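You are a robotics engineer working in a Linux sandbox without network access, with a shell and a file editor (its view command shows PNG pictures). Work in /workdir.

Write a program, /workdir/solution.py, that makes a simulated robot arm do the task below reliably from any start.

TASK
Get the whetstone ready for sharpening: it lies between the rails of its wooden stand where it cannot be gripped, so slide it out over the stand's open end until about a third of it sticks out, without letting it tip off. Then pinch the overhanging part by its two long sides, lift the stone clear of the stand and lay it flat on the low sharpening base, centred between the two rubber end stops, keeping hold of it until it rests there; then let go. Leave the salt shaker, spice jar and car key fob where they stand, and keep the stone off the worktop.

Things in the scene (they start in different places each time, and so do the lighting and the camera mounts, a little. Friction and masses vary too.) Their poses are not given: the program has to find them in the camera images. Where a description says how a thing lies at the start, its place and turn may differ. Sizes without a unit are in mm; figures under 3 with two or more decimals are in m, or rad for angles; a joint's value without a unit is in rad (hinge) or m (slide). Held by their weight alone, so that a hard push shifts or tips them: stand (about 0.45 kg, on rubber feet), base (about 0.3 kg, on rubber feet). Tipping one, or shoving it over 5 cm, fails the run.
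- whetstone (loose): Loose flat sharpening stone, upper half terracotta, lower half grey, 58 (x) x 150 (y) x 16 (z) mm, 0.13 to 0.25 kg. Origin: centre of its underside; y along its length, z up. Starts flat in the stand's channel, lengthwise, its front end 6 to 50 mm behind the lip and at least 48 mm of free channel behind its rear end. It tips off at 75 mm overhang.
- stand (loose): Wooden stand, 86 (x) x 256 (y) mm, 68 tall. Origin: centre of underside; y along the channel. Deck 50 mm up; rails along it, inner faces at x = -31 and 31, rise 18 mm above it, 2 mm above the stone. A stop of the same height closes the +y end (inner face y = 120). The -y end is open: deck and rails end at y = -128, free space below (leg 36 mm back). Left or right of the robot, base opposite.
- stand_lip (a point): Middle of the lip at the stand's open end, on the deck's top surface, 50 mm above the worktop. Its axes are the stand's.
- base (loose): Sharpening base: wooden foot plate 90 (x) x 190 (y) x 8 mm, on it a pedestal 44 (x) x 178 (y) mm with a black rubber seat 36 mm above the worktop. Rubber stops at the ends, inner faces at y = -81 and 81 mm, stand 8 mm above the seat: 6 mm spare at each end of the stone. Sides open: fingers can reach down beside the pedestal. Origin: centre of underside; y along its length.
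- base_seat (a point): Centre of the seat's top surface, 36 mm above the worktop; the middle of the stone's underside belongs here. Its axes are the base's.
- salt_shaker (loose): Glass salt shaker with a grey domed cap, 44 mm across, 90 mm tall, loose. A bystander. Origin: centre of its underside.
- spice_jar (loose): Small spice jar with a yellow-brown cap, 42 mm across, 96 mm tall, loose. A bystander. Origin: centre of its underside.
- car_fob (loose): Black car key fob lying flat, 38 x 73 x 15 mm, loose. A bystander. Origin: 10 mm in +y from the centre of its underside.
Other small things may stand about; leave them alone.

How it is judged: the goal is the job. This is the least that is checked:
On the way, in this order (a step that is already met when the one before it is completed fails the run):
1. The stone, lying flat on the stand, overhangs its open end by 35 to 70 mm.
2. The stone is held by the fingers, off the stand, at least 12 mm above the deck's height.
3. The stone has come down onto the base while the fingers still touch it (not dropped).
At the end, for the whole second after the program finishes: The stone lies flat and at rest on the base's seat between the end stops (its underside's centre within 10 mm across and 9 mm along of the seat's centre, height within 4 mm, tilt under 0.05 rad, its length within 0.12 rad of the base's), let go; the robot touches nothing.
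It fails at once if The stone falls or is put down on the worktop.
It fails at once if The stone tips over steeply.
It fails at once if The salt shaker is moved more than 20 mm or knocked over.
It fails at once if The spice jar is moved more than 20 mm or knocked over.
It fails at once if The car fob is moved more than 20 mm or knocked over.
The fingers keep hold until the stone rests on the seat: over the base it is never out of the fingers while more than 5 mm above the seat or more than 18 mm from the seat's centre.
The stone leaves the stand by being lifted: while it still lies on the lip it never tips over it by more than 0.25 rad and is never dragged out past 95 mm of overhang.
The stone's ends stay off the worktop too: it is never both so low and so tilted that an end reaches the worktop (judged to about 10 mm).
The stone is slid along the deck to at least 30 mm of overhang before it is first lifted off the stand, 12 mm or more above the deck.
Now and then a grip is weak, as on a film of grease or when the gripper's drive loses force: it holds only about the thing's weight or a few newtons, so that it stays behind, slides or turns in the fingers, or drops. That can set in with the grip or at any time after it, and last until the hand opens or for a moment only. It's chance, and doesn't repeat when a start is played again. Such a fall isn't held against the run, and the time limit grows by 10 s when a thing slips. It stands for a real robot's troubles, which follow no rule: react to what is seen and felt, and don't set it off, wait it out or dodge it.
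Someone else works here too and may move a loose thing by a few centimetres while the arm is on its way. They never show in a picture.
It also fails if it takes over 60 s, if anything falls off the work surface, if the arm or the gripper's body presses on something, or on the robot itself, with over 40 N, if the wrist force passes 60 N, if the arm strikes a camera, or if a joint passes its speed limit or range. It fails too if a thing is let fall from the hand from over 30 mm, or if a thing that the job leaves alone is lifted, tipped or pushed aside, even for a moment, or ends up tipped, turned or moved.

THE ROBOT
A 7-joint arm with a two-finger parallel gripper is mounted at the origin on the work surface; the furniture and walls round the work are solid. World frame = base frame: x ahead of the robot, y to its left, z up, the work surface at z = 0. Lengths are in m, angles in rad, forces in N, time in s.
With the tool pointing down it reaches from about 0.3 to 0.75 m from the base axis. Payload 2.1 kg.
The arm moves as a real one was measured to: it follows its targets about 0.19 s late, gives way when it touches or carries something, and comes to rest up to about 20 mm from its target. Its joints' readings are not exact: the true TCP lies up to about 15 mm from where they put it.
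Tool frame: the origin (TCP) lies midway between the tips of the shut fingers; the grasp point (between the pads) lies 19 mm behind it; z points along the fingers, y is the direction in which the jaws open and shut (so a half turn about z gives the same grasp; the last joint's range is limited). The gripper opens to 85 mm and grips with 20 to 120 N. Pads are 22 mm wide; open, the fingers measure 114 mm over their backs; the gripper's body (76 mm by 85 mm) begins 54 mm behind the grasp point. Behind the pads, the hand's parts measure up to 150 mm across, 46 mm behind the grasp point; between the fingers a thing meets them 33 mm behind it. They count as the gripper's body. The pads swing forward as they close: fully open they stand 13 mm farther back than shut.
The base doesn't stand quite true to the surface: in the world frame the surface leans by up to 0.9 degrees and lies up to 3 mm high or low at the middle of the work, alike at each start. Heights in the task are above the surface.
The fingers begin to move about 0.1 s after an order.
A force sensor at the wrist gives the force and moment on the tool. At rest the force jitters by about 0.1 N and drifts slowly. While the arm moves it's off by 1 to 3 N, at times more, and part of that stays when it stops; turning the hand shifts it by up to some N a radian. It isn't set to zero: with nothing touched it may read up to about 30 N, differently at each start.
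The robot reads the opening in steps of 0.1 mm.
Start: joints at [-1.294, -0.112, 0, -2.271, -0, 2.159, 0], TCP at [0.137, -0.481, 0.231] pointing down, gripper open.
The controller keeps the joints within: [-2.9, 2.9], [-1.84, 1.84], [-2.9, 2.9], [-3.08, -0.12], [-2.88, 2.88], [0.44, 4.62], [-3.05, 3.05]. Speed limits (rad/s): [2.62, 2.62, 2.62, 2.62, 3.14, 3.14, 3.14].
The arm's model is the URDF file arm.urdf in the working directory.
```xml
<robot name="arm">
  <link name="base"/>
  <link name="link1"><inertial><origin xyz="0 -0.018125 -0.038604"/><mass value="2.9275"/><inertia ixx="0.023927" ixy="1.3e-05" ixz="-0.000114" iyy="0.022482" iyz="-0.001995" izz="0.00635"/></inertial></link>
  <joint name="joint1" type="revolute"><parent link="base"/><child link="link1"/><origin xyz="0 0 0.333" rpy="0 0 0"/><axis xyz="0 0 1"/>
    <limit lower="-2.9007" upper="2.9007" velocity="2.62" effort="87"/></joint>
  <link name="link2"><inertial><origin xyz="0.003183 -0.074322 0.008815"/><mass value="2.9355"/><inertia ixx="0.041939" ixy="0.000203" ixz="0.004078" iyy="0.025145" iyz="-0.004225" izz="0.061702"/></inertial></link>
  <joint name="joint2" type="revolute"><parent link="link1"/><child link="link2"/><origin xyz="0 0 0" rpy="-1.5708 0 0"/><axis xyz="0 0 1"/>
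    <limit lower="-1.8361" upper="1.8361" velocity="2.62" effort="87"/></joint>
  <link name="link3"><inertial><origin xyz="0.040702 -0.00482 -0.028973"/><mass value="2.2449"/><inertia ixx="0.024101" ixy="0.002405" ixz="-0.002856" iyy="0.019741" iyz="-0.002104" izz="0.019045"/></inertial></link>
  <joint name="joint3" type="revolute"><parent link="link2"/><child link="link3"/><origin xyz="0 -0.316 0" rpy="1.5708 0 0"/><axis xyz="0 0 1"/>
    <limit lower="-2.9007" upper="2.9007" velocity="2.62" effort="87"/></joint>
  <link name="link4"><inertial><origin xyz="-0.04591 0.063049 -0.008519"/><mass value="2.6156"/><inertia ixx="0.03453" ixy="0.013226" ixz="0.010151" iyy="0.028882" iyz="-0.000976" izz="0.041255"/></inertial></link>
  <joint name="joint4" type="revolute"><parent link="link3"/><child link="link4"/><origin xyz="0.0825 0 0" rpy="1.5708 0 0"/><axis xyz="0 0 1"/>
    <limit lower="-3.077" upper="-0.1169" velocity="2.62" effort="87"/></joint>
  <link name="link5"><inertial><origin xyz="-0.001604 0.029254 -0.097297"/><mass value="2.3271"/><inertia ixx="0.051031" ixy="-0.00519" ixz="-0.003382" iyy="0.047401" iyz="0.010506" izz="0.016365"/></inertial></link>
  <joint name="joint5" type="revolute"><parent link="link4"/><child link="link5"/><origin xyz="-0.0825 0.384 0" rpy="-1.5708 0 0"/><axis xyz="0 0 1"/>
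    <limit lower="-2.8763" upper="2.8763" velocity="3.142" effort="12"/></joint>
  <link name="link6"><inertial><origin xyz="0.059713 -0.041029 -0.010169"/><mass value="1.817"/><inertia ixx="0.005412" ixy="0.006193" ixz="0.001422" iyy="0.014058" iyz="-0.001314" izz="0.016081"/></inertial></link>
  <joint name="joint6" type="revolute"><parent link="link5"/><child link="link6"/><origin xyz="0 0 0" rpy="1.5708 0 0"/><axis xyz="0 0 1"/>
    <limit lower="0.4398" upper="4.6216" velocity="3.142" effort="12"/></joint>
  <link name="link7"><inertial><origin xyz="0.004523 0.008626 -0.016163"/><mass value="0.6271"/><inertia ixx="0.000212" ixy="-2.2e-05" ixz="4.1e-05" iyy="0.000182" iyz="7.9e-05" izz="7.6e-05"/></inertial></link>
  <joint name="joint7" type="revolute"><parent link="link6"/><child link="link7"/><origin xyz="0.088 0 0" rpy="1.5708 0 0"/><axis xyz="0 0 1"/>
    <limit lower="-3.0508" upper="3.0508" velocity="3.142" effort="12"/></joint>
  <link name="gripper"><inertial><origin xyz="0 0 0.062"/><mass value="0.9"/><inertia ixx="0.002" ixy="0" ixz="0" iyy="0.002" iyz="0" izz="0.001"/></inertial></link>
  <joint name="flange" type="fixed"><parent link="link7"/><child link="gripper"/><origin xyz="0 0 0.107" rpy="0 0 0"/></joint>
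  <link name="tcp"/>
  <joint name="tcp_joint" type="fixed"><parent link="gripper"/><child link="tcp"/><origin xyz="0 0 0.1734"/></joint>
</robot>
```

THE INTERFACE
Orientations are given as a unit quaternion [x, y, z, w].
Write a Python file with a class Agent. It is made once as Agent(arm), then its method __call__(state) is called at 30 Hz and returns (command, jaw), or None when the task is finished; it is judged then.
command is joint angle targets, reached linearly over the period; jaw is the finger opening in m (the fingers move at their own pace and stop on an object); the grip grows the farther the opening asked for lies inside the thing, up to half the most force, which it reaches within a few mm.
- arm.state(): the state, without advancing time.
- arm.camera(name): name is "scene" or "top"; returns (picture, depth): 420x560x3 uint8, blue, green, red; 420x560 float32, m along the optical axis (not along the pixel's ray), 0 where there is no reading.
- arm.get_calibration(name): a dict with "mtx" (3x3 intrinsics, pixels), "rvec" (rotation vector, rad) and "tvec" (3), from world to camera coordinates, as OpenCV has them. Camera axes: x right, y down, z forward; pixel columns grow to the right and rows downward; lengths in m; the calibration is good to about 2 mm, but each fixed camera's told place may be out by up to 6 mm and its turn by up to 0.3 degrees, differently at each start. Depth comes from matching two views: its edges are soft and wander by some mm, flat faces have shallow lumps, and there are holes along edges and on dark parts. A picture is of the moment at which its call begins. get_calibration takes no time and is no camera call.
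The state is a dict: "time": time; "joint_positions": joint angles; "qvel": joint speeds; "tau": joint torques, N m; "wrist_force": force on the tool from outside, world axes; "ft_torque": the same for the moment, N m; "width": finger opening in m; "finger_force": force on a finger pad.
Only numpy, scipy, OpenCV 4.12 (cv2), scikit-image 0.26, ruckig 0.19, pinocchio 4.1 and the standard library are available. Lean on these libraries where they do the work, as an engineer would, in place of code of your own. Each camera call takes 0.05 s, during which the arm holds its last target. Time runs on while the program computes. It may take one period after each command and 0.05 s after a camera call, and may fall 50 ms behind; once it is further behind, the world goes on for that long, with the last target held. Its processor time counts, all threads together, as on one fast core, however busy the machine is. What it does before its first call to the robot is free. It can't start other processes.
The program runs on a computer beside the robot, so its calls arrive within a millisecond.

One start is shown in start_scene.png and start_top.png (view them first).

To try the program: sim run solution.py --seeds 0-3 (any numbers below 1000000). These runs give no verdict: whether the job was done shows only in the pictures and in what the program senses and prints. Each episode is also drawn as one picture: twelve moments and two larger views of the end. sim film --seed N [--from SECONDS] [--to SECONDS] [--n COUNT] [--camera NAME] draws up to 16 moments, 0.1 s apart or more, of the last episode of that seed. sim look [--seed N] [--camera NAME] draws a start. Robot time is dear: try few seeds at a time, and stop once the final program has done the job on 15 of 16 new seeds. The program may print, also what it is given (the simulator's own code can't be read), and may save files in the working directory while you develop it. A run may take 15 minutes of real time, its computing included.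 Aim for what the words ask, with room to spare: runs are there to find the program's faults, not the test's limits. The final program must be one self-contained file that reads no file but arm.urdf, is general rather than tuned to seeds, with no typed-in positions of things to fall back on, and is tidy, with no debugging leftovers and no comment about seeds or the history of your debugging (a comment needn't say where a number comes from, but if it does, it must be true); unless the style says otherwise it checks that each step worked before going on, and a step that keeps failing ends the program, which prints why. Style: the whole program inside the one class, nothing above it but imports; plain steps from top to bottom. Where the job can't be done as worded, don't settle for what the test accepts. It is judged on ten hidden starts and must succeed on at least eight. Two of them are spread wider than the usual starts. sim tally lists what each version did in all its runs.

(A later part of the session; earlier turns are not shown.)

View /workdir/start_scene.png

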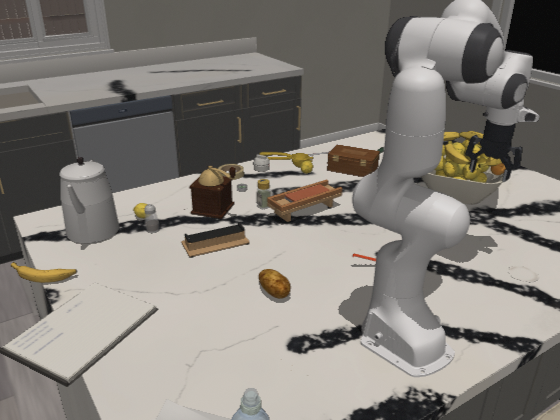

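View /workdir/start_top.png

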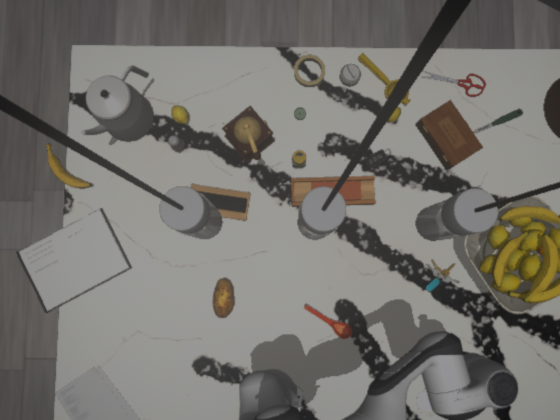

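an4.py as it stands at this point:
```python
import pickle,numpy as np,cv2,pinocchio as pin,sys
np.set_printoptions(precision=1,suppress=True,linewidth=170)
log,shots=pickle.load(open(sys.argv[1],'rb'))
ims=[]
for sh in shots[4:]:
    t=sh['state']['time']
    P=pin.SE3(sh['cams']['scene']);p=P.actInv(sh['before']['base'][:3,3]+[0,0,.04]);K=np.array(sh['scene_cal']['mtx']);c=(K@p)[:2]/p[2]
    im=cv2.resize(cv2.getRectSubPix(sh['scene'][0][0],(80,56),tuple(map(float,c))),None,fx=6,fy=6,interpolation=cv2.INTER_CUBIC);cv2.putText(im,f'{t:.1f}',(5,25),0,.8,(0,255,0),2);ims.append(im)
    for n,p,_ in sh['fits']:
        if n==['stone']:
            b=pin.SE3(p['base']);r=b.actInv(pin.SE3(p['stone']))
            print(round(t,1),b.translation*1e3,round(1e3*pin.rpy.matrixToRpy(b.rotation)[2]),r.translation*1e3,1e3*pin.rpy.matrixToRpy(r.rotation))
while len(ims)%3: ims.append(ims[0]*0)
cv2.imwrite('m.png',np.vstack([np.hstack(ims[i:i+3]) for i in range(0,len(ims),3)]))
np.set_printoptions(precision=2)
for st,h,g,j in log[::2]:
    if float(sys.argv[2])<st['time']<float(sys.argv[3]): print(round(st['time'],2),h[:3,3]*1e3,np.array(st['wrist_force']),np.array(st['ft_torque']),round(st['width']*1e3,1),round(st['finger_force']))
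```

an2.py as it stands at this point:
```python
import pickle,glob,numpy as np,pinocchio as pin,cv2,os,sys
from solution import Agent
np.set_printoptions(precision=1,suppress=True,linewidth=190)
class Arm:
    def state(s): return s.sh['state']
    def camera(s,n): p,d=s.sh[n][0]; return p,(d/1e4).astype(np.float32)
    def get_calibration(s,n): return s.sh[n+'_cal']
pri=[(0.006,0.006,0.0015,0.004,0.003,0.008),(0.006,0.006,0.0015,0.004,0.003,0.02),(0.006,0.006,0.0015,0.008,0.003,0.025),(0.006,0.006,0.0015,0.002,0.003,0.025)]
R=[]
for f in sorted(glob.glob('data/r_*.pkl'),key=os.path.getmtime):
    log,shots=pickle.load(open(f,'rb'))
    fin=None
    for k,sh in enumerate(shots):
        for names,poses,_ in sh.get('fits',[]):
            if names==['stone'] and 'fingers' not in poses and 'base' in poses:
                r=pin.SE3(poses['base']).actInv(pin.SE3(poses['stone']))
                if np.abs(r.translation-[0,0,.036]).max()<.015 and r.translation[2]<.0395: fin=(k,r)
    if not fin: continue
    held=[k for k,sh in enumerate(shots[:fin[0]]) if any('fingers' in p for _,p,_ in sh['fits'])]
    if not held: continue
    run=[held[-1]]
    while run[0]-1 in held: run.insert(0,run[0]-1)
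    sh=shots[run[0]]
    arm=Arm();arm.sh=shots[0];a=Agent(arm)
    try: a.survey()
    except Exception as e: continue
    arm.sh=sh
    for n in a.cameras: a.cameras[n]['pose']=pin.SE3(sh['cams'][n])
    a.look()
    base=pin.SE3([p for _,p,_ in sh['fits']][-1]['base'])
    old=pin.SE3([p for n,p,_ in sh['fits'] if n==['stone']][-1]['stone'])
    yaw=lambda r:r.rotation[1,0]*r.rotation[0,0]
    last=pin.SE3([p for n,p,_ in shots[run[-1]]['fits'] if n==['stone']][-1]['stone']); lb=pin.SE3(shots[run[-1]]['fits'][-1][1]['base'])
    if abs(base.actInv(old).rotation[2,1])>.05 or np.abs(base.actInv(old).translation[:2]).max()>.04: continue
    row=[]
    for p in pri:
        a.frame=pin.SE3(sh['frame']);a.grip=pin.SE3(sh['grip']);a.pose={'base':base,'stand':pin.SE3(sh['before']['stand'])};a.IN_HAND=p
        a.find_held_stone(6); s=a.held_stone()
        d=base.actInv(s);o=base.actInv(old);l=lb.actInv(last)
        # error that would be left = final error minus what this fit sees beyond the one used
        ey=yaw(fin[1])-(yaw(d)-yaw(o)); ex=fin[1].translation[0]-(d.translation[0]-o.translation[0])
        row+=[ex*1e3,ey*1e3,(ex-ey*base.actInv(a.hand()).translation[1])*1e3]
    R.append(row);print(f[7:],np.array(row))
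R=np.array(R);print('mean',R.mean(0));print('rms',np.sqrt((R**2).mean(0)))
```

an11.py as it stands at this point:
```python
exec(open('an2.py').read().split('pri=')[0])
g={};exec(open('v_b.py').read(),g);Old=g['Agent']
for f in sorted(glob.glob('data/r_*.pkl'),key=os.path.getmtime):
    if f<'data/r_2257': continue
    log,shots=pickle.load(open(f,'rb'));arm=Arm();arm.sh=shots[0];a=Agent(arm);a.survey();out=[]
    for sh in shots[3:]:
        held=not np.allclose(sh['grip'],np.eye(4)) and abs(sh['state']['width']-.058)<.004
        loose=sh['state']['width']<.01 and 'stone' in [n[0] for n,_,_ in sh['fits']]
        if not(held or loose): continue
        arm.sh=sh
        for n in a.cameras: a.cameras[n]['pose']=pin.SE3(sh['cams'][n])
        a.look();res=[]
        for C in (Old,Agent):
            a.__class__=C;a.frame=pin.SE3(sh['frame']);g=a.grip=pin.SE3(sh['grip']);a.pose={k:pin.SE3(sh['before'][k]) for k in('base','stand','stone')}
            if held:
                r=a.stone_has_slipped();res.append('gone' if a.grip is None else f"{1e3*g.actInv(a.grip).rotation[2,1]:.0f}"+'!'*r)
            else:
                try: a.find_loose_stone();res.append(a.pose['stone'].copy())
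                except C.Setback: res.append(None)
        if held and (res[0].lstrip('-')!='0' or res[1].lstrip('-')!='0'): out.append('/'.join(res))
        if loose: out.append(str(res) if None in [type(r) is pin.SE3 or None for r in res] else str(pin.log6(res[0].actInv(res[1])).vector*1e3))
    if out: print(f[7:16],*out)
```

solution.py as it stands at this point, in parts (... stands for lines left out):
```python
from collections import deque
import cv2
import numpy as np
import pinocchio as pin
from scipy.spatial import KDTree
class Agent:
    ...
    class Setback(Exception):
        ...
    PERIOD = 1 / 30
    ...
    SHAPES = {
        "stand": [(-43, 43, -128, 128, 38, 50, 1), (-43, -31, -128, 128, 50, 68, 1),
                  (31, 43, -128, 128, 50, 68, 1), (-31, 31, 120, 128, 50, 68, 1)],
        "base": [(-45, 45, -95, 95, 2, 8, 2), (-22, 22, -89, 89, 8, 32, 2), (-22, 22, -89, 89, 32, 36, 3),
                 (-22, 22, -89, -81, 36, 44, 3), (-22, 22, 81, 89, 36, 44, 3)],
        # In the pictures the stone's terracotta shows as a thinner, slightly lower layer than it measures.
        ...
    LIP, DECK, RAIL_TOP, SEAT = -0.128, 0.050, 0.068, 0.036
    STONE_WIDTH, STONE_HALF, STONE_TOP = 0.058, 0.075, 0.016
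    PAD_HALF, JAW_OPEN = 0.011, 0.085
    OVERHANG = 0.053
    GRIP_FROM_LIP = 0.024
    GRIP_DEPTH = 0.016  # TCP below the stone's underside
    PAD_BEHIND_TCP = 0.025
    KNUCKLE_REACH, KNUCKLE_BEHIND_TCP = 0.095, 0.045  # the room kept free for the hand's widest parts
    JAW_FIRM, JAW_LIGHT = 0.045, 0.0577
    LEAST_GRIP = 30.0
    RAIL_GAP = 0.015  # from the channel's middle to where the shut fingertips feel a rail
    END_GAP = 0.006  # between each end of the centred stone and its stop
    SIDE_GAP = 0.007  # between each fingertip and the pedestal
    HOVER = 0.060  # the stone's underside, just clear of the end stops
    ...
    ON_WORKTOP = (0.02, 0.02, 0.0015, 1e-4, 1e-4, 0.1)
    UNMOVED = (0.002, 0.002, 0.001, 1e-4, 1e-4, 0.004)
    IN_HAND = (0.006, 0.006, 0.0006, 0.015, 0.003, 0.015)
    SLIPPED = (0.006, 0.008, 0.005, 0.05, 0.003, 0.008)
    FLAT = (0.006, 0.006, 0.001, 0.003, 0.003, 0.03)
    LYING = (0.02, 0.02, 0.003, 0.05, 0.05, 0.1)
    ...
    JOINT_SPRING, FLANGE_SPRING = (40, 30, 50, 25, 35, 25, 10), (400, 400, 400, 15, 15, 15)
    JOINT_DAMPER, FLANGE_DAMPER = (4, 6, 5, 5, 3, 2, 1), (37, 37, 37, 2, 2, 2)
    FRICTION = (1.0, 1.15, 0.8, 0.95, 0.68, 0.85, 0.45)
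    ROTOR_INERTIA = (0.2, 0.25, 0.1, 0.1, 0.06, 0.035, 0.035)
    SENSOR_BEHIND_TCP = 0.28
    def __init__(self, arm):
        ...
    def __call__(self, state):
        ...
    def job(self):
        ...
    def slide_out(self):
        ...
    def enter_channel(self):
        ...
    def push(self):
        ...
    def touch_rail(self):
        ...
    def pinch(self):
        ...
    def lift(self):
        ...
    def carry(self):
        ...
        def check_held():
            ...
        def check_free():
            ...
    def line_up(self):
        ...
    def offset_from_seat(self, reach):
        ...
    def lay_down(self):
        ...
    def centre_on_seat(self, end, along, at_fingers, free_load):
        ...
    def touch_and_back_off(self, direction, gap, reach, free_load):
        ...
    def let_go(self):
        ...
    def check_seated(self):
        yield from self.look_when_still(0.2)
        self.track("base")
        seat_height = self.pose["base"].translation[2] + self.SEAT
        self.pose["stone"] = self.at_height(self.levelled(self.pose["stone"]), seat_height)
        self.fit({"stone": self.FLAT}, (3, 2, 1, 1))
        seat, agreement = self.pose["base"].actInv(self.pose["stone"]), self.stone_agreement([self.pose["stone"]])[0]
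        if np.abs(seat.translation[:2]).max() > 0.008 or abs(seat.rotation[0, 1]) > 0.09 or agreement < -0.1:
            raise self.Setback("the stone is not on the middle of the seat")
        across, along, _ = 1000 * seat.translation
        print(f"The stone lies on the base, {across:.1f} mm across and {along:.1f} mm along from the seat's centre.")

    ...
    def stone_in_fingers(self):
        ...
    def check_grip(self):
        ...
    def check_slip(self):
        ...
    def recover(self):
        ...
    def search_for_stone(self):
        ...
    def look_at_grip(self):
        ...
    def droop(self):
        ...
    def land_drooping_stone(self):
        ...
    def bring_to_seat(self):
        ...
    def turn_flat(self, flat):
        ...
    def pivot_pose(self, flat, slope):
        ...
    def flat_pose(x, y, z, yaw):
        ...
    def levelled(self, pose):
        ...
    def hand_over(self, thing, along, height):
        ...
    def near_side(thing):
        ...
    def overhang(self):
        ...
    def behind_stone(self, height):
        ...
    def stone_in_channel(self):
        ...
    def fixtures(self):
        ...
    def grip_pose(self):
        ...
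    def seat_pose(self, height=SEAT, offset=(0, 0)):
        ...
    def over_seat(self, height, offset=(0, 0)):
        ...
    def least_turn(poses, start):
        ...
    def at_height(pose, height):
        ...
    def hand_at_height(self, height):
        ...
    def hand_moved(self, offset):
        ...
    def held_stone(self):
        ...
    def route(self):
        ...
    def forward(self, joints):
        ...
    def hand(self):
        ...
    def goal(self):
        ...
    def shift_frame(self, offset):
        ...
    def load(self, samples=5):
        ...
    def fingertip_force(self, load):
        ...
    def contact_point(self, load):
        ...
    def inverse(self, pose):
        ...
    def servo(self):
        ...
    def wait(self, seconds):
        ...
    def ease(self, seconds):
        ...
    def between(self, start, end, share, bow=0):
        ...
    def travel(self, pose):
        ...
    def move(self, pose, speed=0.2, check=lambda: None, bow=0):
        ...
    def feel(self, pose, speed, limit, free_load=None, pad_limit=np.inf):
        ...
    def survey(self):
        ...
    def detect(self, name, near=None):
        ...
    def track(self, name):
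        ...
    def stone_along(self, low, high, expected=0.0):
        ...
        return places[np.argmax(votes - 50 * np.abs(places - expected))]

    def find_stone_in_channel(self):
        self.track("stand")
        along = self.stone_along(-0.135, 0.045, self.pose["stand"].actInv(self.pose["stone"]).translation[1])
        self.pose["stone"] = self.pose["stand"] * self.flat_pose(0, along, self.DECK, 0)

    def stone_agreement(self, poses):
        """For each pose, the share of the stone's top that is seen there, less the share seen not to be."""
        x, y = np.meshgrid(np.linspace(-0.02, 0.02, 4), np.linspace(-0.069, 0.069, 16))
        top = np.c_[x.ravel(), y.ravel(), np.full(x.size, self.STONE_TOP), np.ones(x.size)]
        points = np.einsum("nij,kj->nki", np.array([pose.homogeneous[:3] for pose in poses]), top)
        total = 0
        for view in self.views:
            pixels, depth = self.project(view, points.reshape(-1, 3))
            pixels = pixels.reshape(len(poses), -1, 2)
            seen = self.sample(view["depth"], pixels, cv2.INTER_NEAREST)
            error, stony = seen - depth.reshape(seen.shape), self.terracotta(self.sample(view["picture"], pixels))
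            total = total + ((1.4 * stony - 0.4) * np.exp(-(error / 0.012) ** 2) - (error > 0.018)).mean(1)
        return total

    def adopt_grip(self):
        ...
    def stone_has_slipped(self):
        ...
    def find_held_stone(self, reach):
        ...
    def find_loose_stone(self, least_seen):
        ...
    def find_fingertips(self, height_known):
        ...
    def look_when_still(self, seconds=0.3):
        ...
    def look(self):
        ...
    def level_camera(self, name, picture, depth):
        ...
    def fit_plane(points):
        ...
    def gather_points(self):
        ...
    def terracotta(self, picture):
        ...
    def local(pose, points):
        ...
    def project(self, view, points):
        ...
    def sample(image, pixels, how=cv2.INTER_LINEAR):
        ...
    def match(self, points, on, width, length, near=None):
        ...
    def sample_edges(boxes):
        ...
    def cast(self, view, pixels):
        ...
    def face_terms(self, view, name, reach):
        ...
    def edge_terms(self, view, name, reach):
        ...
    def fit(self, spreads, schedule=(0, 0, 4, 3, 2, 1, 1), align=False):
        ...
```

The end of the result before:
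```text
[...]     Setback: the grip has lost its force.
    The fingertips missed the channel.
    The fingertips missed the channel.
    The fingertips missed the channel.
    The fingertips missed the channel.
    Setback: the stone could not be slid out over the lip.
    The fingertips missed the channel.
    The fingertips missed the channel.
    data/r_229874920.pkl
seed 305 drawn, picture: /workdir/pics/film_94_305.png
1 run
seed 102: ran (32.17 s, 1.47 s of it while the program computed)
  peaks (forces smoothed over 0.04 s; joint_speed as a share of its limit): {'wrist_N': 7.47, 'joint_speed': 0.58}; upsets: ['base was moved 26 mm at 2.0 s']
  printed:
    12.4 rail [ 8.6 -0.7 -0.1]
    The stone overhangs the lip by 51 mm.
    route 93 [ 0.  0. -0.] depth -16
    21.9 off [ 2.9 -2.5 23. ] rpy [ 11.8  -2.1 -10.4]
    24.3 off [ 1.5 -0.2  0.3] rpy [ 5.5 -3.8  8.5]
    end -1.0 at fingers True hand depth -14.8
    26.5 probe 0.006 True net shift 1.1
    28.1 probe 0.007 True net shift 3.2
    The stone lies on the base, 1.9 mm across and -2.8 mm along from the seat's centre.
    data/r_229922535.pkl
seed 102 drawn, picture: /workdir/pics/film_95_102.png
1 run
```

```bash
cd /workdir && md5sum solution.py; sim run solution.py --seeds 400-407
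```

```text
a803133c93cb42f5a1551696be74fbaa  solution.py
seed 400: ran (32.5 s, 1.37 s of it while the program computed)
  peaks (forces smoothed over 0.04 s; joint_speed as a share of its limit): {'wrist_N': 7.72, 'joint_speed': 0.64}
  printed:
    The stone overhangs the lip by 51 mm.
    The stone lies on the base, 3.2 mm across and -1.1 mm along from the seat's centre.
seed 401: ran (32.8 s, 1.5 s of it while the program computed)
  peaks (forces smoothed over 0.04 s; joint_speed as a share of its limit): {'wrist_N': 7.45, 'joint_speed': 0.65}; upsets: ['base was moved 19 mm at 15.7 s']
  printed:
    The stone overhangs the lip by 49 mm.
    The stone lies on the base, -0.5 mm across and -2.2 mm along from the seat's centre.
seed 402: ran (33.02 s, 1.56 s of it while the program computed)
  peaks (forces smoothed over 0.04 s; joint_speed as a share of its limit): {'wrist_N': 5.81, 'joint_speed': 0.59}; upsets: ['base was moved 20 mm at 5.5 s']
  printed:
    The stone overhangs the lip by 49 mm.
    The stone lies on the base, 4.0 mm across and -1.6 mm along from the seat's centre.
seed 403: ran (34.12 s, 1.58 s of it while the program computed)
  peaks (forces smoothed over 0.04 s; joint_speed as a share of its limit): {'wrist_N': 8.72, 'joint_speed': 0.64}; upsets: ['base was moved 28 mm at 20.6 s']
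  printed:
    The stone overhangs the lip by 50 mm.
    The stone lies on the base, 0.7 mm across and 0.5 mm along from the seat's centre.
seed 404: ran (40.29 s, 1.52 s of it while the program computed)
  peaks (forces smoothed over 0.04 s; joint_speed as a share of its limit): {'wrist_N': 5.26, 'joint_speed': 0.59}; upsets: ['base was moved 27 mm at 14.4 s']
  printed:
    The stone overhangs the lip by 49 mm.
    Setback: the stone has slipped in the fingers.
    The stone lies on the base, 0.3 mm across and -2.7 mm along from the seat's centre.
seed 405: ran (49.38 s, 2.25 s of it while the program computed)
  peaks (forces smoothed over 0.04 s; joint_speed as a share of its limit): {'wrist_N': 13.05, 'joint_speed': 0.64}
  printed:
    The stone overhangs the lip by 50 mm.
    Setback: the stone has shifted between the pads.
    The stone lies on the base, -0.1 mm across and -0.3 mm along from the seat's centre.
seed 406: ran (31.89 s, 1.36 s of it while the program computed)
  peaks (forces smoothed over 0.04 s; joint_speed as a share of its limit): {'wrist_N': 6.82, 'joint_speed': 0.6}
  printed:
    The stone overhangs the lip by 49 mm.
    The stone lies on the base, 0.3 mm across and -1.5 mm along from the seat's centre.
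seed 407: ran (32.52 s, 1.42 s of it while the program computed)
  peaks (forces smoothed over 0.04 s; joint_speed as a share of its limit): {'wrist_N': 6.4, 'joint_speed': 0.6}
  printed:
    The stone overhangs the lip by 51 mm.
    The stone lies on the base, 1.5 mm across and -2.9 mm along from the seat's centre.
seed 400 drawn, picture: /workdir/pics/film_103_400.png
seed 401 drawn, picture: /workdir/pics/film_103_401.png
seed 402 drawn, picture: /workdir/pics/film_103_402.png
seed 403 drawn, picture: /workdir/pics/film_103_403.png
seed 404 drawn, picture: /workdir/pics/film_103_404.png
seed 405 drawn, picture: /workdir/pics/film_103_405.png
seed 406 drawn, picture: /workdir/pics/film_103_406.png
seed 407 drawn, picture: /workdir/pics/film_103_407.png
8 run
```

```bash
cd /workdir && cat > ends.py <<'EOF'
import cv2,sys,numpy as np
ims=[]
for f in sys.argv[1:]:
    im=cv2.imread(f);c=cv2.resize(im[800:1010,700:1060],None,fx=1.8,fy=1.8,interpolation=cv2.INTER_CUBIC);cv2.putText(c,f[-7:-4],(5,25),0,.8,(0,255,0),2);ims.append(c)
cv2.imwrite('m.png',np.vstack([np.hstack(ims[i:i+2]) for i in range(0,len(ims),2)]))
EOF
python3 ends.py pics/film_103_40?.png; sim film --seed 405 --from 18.5 --to 33.5 --n 16
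```

View /workdir/m.png

View /workdir/pics/part_9_405.png

```text
picture: /workdir/pics/part_9_405.png
```

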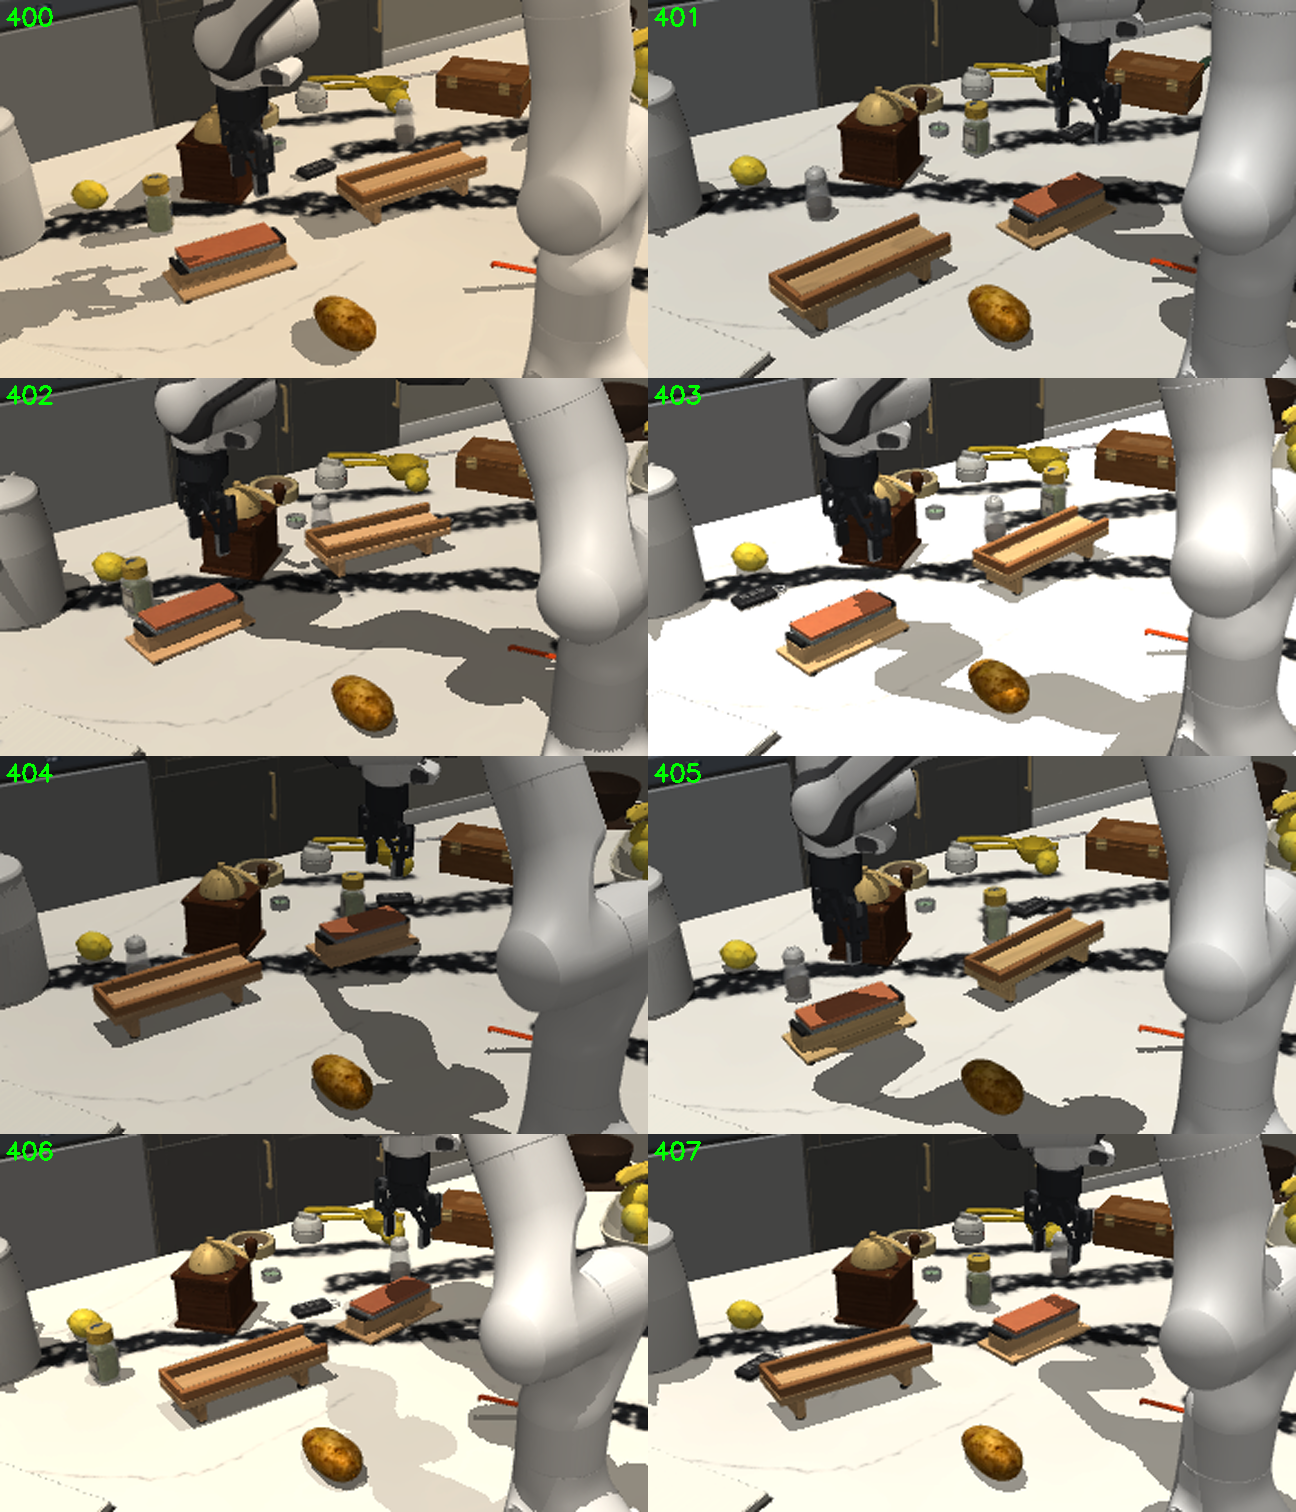

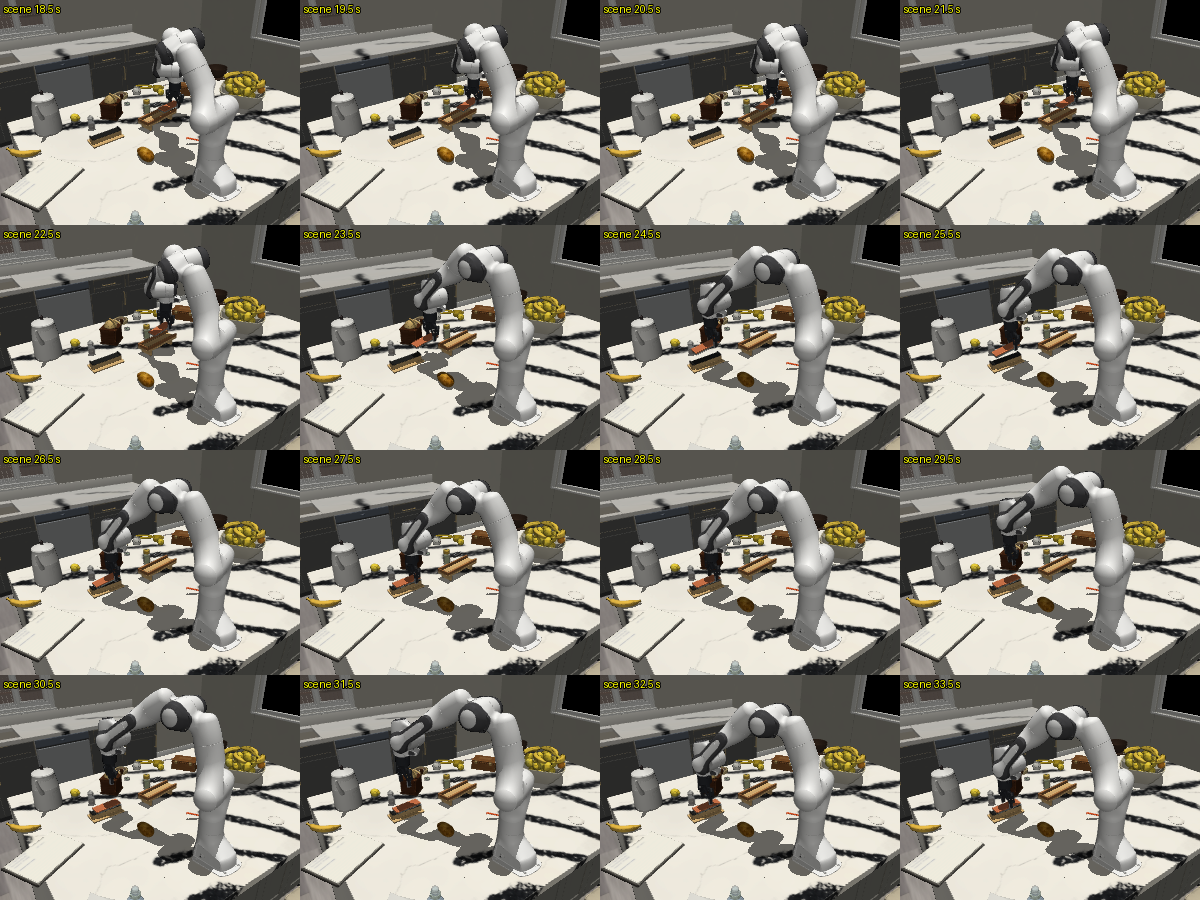

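```bash
cd /workdir && sim run solution.py --seeds 408-415 | tee o.txt | grep -v drawn; python3 ends.py $(grep -o '/workdir/pics/film.*png' o.txt)
```

View /workdir/m.png

```text
seed 408: ran (38.12 s, 1.65 s of it while the program computed)
  peaks (forces smoothed over 0.04 s; joint_speed as a share of its limit): {'wrist_N': 7.07, 'joint_speed': 0.57}; upsets: ['base was moved 26 mm at 1.9 s']
  printed:
    The stone overhangs the lip by 47 mm.
    The stone did not come down between the stops.
    The stone lies on the base, -4.7 mm across and 2.1 mm along from the seat's centre.
seed 409: ran (59.58 s, 2.88 s of it while the program computed)
  peaks (forces smoothed over 0.04 s; joint_speed as a share of its limit): {'wrist_N': 9.05, 'joint_speed': 0.62}
  printed:
    The stone overhangs the lip by 46 mm.
    Setback: the stone is not on the middle of the seat.
    Setback: the stone has slipped in the fingers.
    The stone lies on the base, -0.3 mm across and 1.7 mm along from the seat's centre.
seed 410: ran (32.24 s, 1.44 s of it while the program computed)
  peaks (forces smoothed over 0.04 s; joint_speed as a share of its limit): {'wrist_N': 6.47, 'joint_speed': 0.61}
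  printed:
    The stone overhangs the lip by 50 mm.
    The stone lies on the base, 1.5 mm across and -2.7 mm along from the seat's centre.
seed 411: ran (33.56 s, 1.59 s of it while the program computed)
  peaks (forces smoothed over 0.04 s; joint_speed as a share of its limit): {'wrist_N': 7.04, 'joint_speed': 0.62}; upsets: ['base was moved 29 mm at 20.4 s']
  printed:
    The stone overhangs the lip by 53 mm.
    The stone lies on the base, 2.5 mm across and 0.2 mm along from the seat's centre.
seed 412: ran (43.93 s, 1.67 s of it while the program computed)
  peaks (forces smoothed over 0.04 s; joint_speed as a share of its limit): {'wrist_N': 6.96, 'joint_speed': 0.58}
  printed:
    The stone overhangs the lip by 46 mm.
    The stone did not come down between the stops.
    The stone did not come down between the stops.
    The stone lies on the base, 0.4 mm across and -0.3 mm along from the seat's centre.
seed 413: ran (40.73 s, 1.59 s of it while the program computed)
  peaks (forces smoothed over 0.04 s; joint_speed as a share of its limit): {'wrist_N': 6.6, 'joint_speed': 0.59}; upsets: ['base was moved 29 mm at 27.2 s']
  printed:
    The stone overhangs the lip by 51 mm.
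    Setback: the grip has lost its force.
    The stone lies on the base, -2.9 mm across and 1.7 mm along from the seat's centre.
seed 414: ran (44.25 s, 1.62 s of it while the program computed)
  peaks (forces smoothed over 0.04 s; joint_speed as a share of its limit): {'wrist_N': 8.45, 'joint_speed': 0.6}
  printed:
    The stone overhangs the lip by 55 mm.
    Setback: the grip has lost its force.
    The stone did not come down between the stops.
    The stone lies on the base, -0.5 mm across and -0.7 mm along from the seat's centre.
seed 415: ran (31.92 s, 1.42 s of it while the program computed)
  peaks (forces smoothed over 0.04 s; joint_speed as a share of its limit): {'wrist_N': 7.66, 'joint_speed': 0.61}
  printed:
    The stone overhangs the lip by 51 mm.
    The stone lies on the base, -0.6 mm across and 0.2 mm along from the seat's centre.
8 run
```

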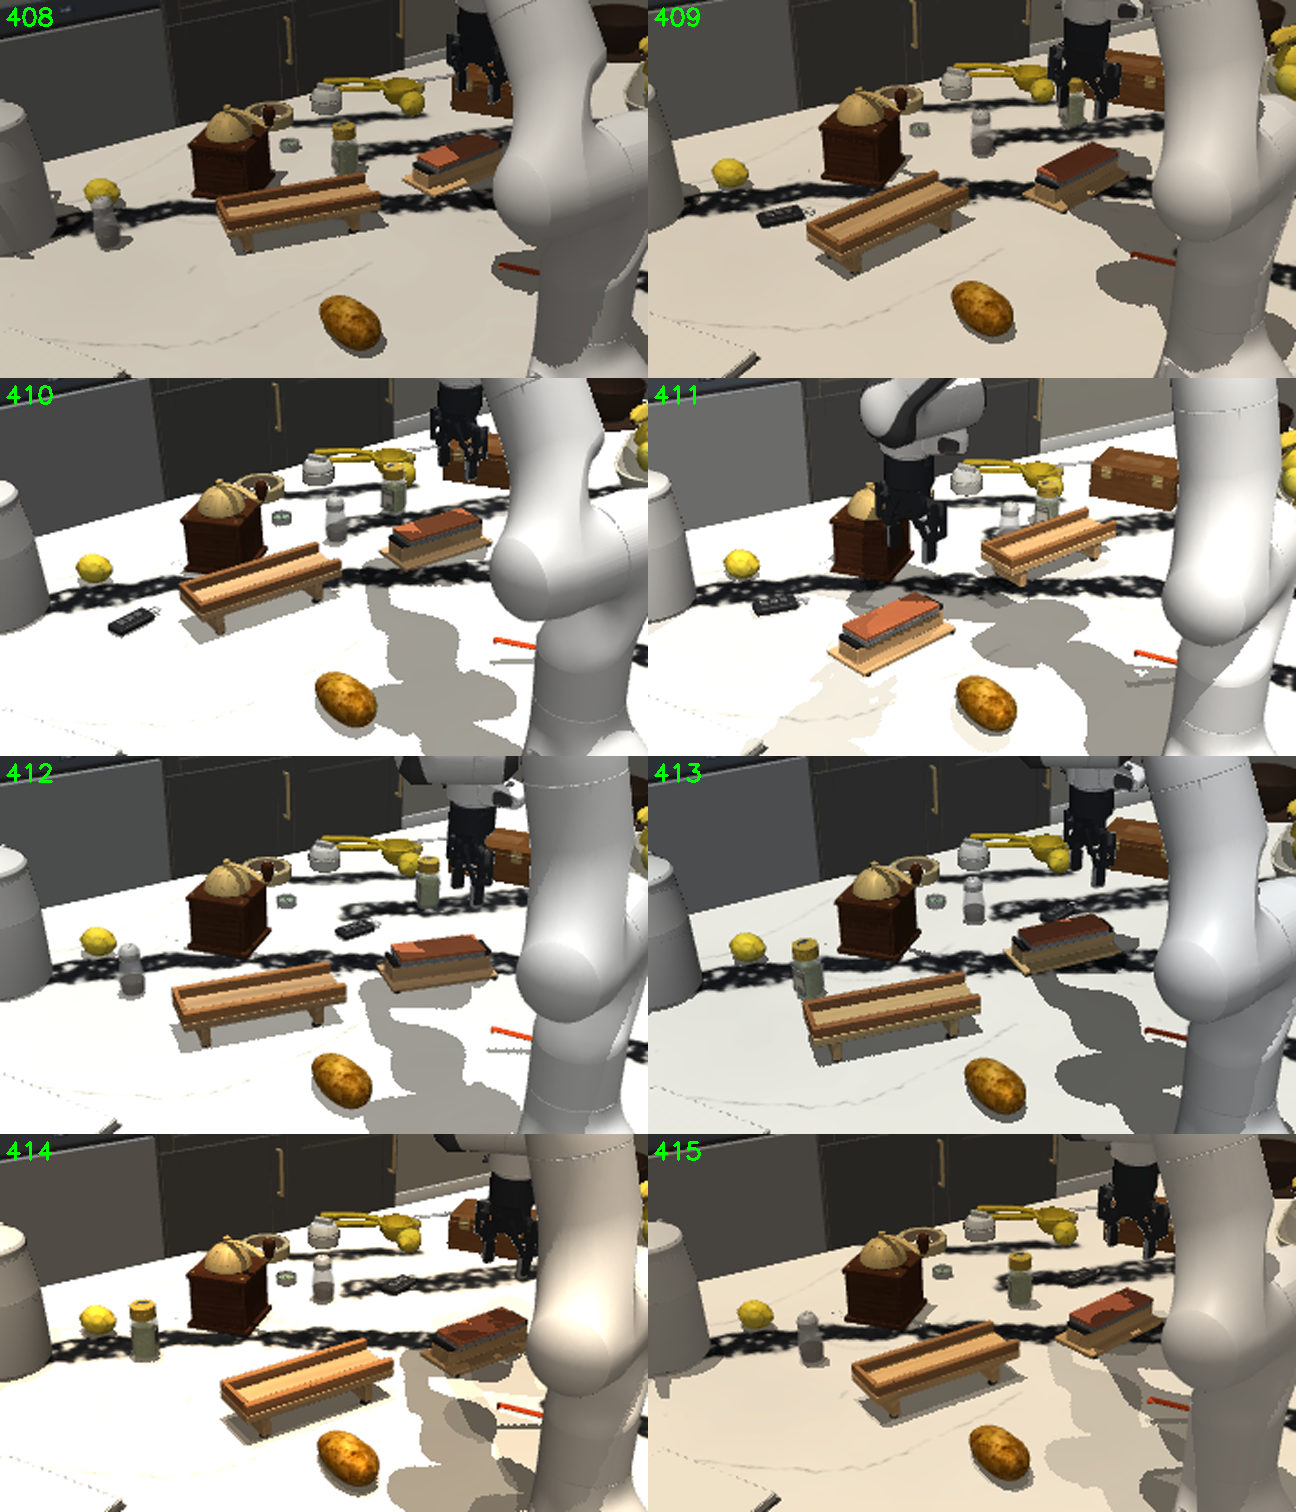

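```bash
cd /workdir && sim film --seed 409 --from 22 --to 52 --n 16 | tee o.txt; python3 - <<'EOF'
import cv2,numpy as np
im=cv2.imread(open('/workdir/o.txt').read().split()[-1]);t=[]
for r in range(4):
    t.append(np.hstack([cv2.resize(im[r*225+85:r*225+140,c*300+135:c*300+200],None,fx=5,fy=5,interpolation=cv2.INTER_CUBIC) for c in range(4)]))
cv2.imwrite('/workdir/m.png',np.vstack(t))
EOF
cat solution.py devtail.py away.py tap.py > dev.py; sim run dev.py --seeds 409 | cut -c1-200
```

View /workdir/m.png

```text
picture: /workdir/pics/part_10_409.png
seed 409: stopped at 60.00 s: out of time (60.0 s, 3.17 s of it while the program computed)
  peaks (forces smoothed over 0.04 s; joint_speed as a share of its limit): {'wrist_N': 6.66, 'joint_speed': 0.62}
  printed:
    12.4 rail [-3.  -0.5  0. ]
    The stone overhangs the lip by 47 mm.
    17.0 first pad contact at 58.4
    route 93 [ 0. -0.  0.] depth -15
    21.8 off [ 5.3  8.2 21.7] rpy [26.7 -2.9 -0.8]
    24.6 off [ 2.2 -1.1 -3.1] rpy [ 6.  -3.3 12.1]
    end 1.0 at fingers False hand depth -13.9
    26.8 probe 0.006 True net shift 0.4
    28.1 probe 0.007 True net shift -0.9
    Setback: the stone is not on the middle of the seat.
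    37.8 first pad contact at 58.4
    Setback: the stone has slipped in the fingers.
    45.9 first pad contact at 61.6
    Setback: the grip has lost its force.
    53.7 first pad contact at 58.4
    route 93 [-0.  0.  0.] depth -16
    57.4 off [-1.2  3.8 24.1] rpy [-4.6 -1.3 -6.9]
    data/r_230297602.pkl
    59.9 off [1.8 4.9 0.9] rpy [-7.7 -1.8 -3.6]
    end -1.0 at fingers True hand depth -15.6
seed 409 drawn, picture: /workdir/pics/film_112_409.png
1 run
```

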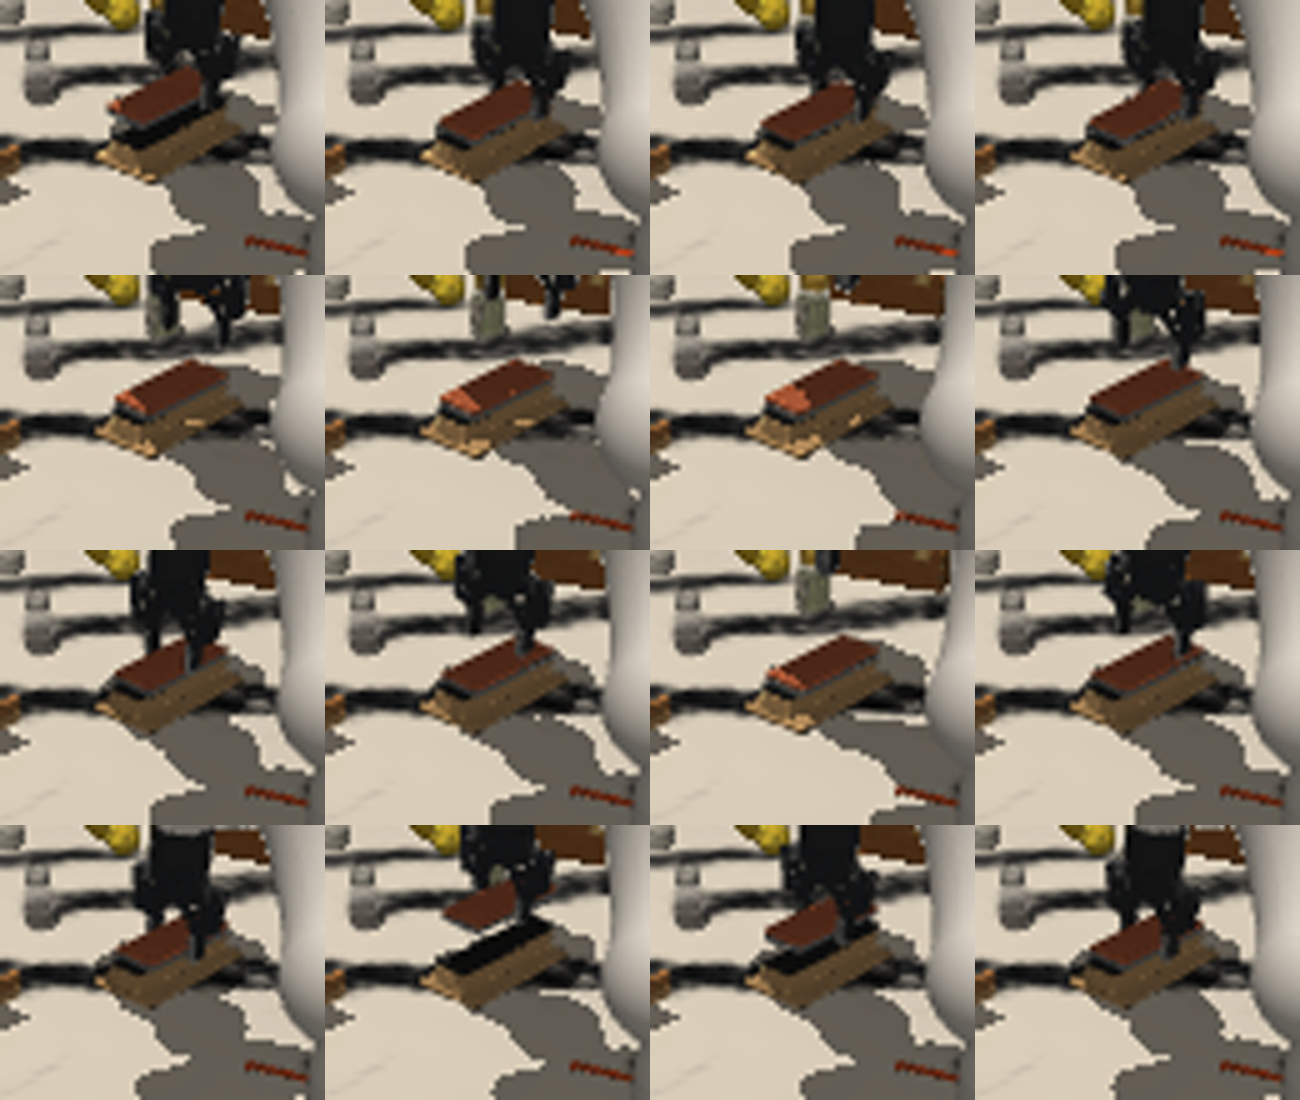

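```bash
cd /workdir && python3 an4.py data/r_230297602.pkl 0 0; cat > an15.py <<'EOF'
exec(open('an2.py').read().split('pri=')[0])
log,shots=pickle.load(open('data/r_230297602.pkl','rb'))
arm=Arm();arm.sh=shots[0];a=Agent(arm);a.survey();ims=[]
for k in (0,6,7):
    sh=arm.sh=shots[k]
    for n in a.cameras: a.cameras[n]['pose']=pin.SE3(sh['fits'][-1][2][n])
    a.look();a.pose={n:pin.SE3(p) for n,p in sh['fits'][-1][1].items() if n!='shut tips'};row=[];print(sh['state']['time'],[(n,p['base'][:3,3]*1e3) for n,p,_ in sh['fits']],a.stone_agreement([a.pose['stone']]))
    for v in a.views:
        c=a.project(v,a.pose['base'].act(np.array([0,0,0.03]))[None])[0][0].round();Z=8;W,H=85,51
        im=cv2.resize(cv2.getRectSubPix(sh[v['name']][0][0],(W,H),tuple(map(float,c))),None,fx=Z,fy=Z,interpolation=cv2.INTER_NEAREST)
        for n,col in(('base',(255,255,0)),('stone',(0,255,0))):
            for q in a.project(v,a.local(a.pose[n].inverse(),a.edges[n][0]))[0]:
                cv2.circle(im,tuple(((q-c+[W/2,H/2])*Z).astype(int)),1,col,-1)
        row.append(im)
    ims.append(np.hstack(row))
cv2.imwrite('m.png',np.vstack(ims))
EOF
python3 an15.py
```

View /workdir/m.png

```text
21.8 [ 526.8 -191.8    7.4] 244 [ 2.4  9.4 60.7] [ 26.7  -2.9 -12.7]
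24.6 [ 523.6 -191.2   10.4] 232 [ 1.  -1.8 32.5] [ 6.  -3.3 -3.9]
30.8 [ 520.4 -192.3    9.7] 202 [ 2.  -1.  35.3] [ -1.7  -3.4 -18.7]
33.5 [ 521.1 -192.5    9.5] 195 [ 2.2 -0.5 36.1] [  0.9 -41.1 -24.2]
33.5 [ 521.1 -192.5    9.5] 195 [ 13.2 -15.4  27. ] [  2.5 -52.1  14.9]
42.2 [ 533.9 -206.    -0.3] 203 [-21.   27.   55.2] [ 17.1 -18.2  23. ]
42.2 [ 533.9 -206.    -0.3] 203 [ 3.1 -1.7 36.2] [ -2.2 -39.3   1.2]
50.0 [ 534.8 -205.8   -0.4] 204 [ 2.7 -0.  37.2] [  0.6 -49.7 -14.3]
50.0 [ 534.8 -205.8   -0.4] 204 [ 2.7 -0.2 37.2] [ -2.8 -49.9 -15.6]
57.4 [ 537.3 -203.4   -0.1] 212 [-1.5  2.  60.4] [-4.6 -1.3  0.9]
0.2 [(['stand', 'base'], array([ 529.8, -194. ,    6. ])), (['stand', 'base'], array([ 526.6, -191.2,    7.7]))] [1.4]
30.7667 [(['base'], array([ 520.4, -192.3,    9.7])), (['base'], array([ 520. , -192.1,   10.7])), (['stone'], array([ 520.4, -192.3,    9.7]))] [-0.3]
33.4667 [(['shut tips'], array([ 520.4, -192.3,    9.7])), (['base'], array([ 521.1, -192.5,    9.5])), (['base'], array([ 520.3, -192.8,   10.2])), (['stand'], array([ 521.1, -192.5,    9.5])), (['stone'], array([ 521.1, -192.5,    9.5])), (['stone'], array([ 521.1, -192.5,    9.5]))] [0.5]
```

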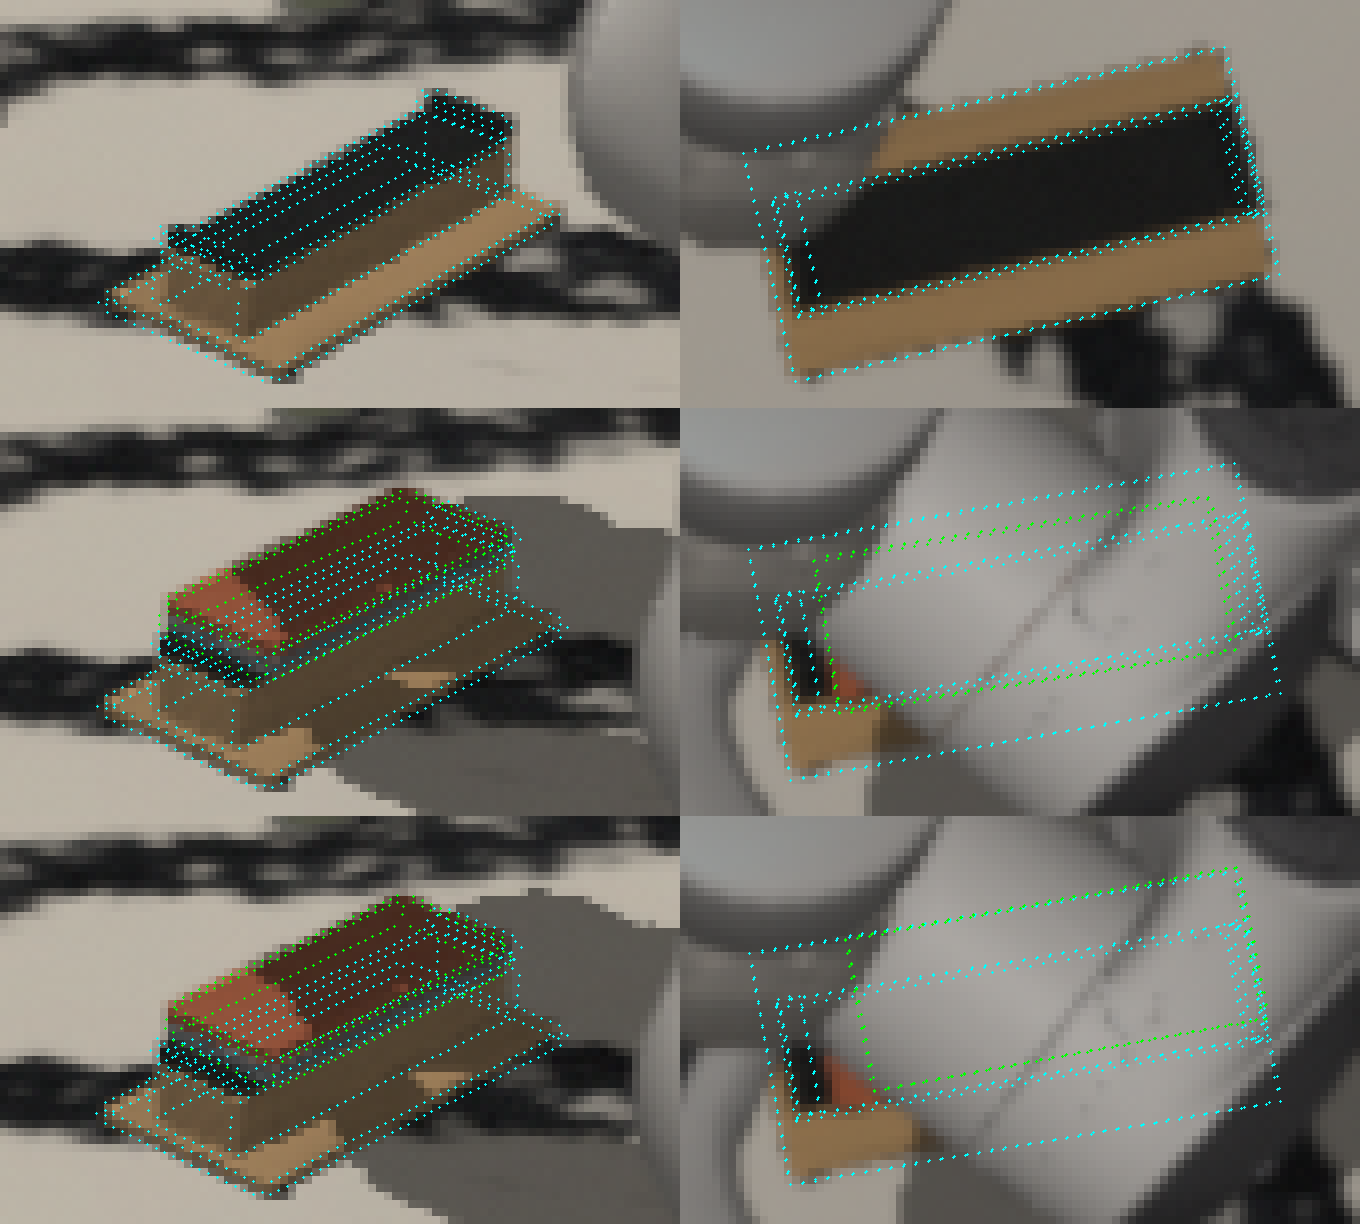

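```bash
cd /workdir && cp solution.py v_d.py && cat > e12.py <<'EOF'
exec(open('ed.py').read())
rep("def stone_agreement(self, poses):","def stone_agreement(self, poses, depth_margin=0.018):")
rep("(error > 0.018)","(error > depth_margin)")
rep('''        seat, agreement = self.pose["base"].actInv(self.pose["stone"]), self.stone_agreement([self.pose["stone"]])[0]
''','''        seat = self.pose["base"].actInv(self.pose["stone"])
        agreement = self.stone_agreement([self.pose["stone"]], depth_margin=0.03)[0]
''')
save()
EOF
python3 e12.py; cat > an16.py <<'EOF'
exec(open('an2.py').read().split('pri=')[0])
A=[];B=[]
for f in sorted(glob.glob('data/r_*.pkl'),key=os.path.getmtime):
    if f<'data/r_2257': continue
    log,shots=pickle.load(open(f,'rb'));arm=Arm();arm.sh=shots[0];a=Agent(arm);a.survey()
    B.append(a.stone_agreement([a.pose['base']*a.flat_pose(0,0,.036,0)],.03)[0])
    for sh in shots[4:]:
        if [n for n,_,_ in sh['fits']][-1:]==[['stone']] and .065<sh['state']['width']<.083:
            arm.sh=sh
            for n in a.cameras: a.cameras[n]['pose']=pin.SE3(sh['cams'][n])
            a.look();p=pin.SE3(sh['fits'][-1][1]['stone']);A.append((a.stone_agreement([p])[0],a.stone_agreement([p],.03)[0]));break
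    arm.sh=shots[2]
    for n in a.cameras: a.cameras[n]['pose']=pin.SE3(shots[2]['cams'][n])
np.set_printoptions(precision=2);A=np.array(A);print('seated, old',np.sort(A[:,0])[:6],'new',np.sort(A[:,1])[:6],len(A));print('empty seat',np.sort(B)[-6:])
EOF
python3 an16.py; diff v_d.py solution.py; sim run solution.py --seeds 409
```

```text
seated, old [-0.32  0.4   0.44  0.47  0.47  0.48] new [0.07 0.48 0.49 0.51 0.51 0.55] 43
empty seat [-0.74 -0.63 -0.63 -0.63 -0.63 -0.63]
319c319,320
<         seat, agreement = self.pose["base"].actInv(self.pose["stone"]), self.stone_agreement([self.pose["stone"]])[0]
---
>         seat = self.pose["base"].actInv(self.pose["stone"])
>         agreement = self.stone_agreement([self.pose["stone"]], depth_margin=0.03)[0]
757c758
<     def stone_agreement(self, poses):
---
>     def stone_agreement(self, poses, depth_margin=0.018):
768c769
<             total = total + ((1.4 * stony - 0.4) * np.exp(-(error / 0.012) ** 2) - (error > 0.018)).mean(1)
---
>             total = total + ((1.4 * stony - 0.4) * np.exp(-(error / 0.012) ** 2) - (error > depth_margin)).mean(1)
seed 409: ran (32.17 s, 1.4 s of it while the program computed)
  peaks (forces smoothed over 0.04 s; joint_speed as a share of its limit): {'wrist_N': 6.7, 'joint_speed': 0.62}
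  printed:
    The stone overhangs the lip by 47 mm.
    The stone lies on the base, 1.3 mm across and -1.3 mm along from the seat's centre.
seed 409 drawn, picture: /workdir/pics/film_113_409.png
1 run
```

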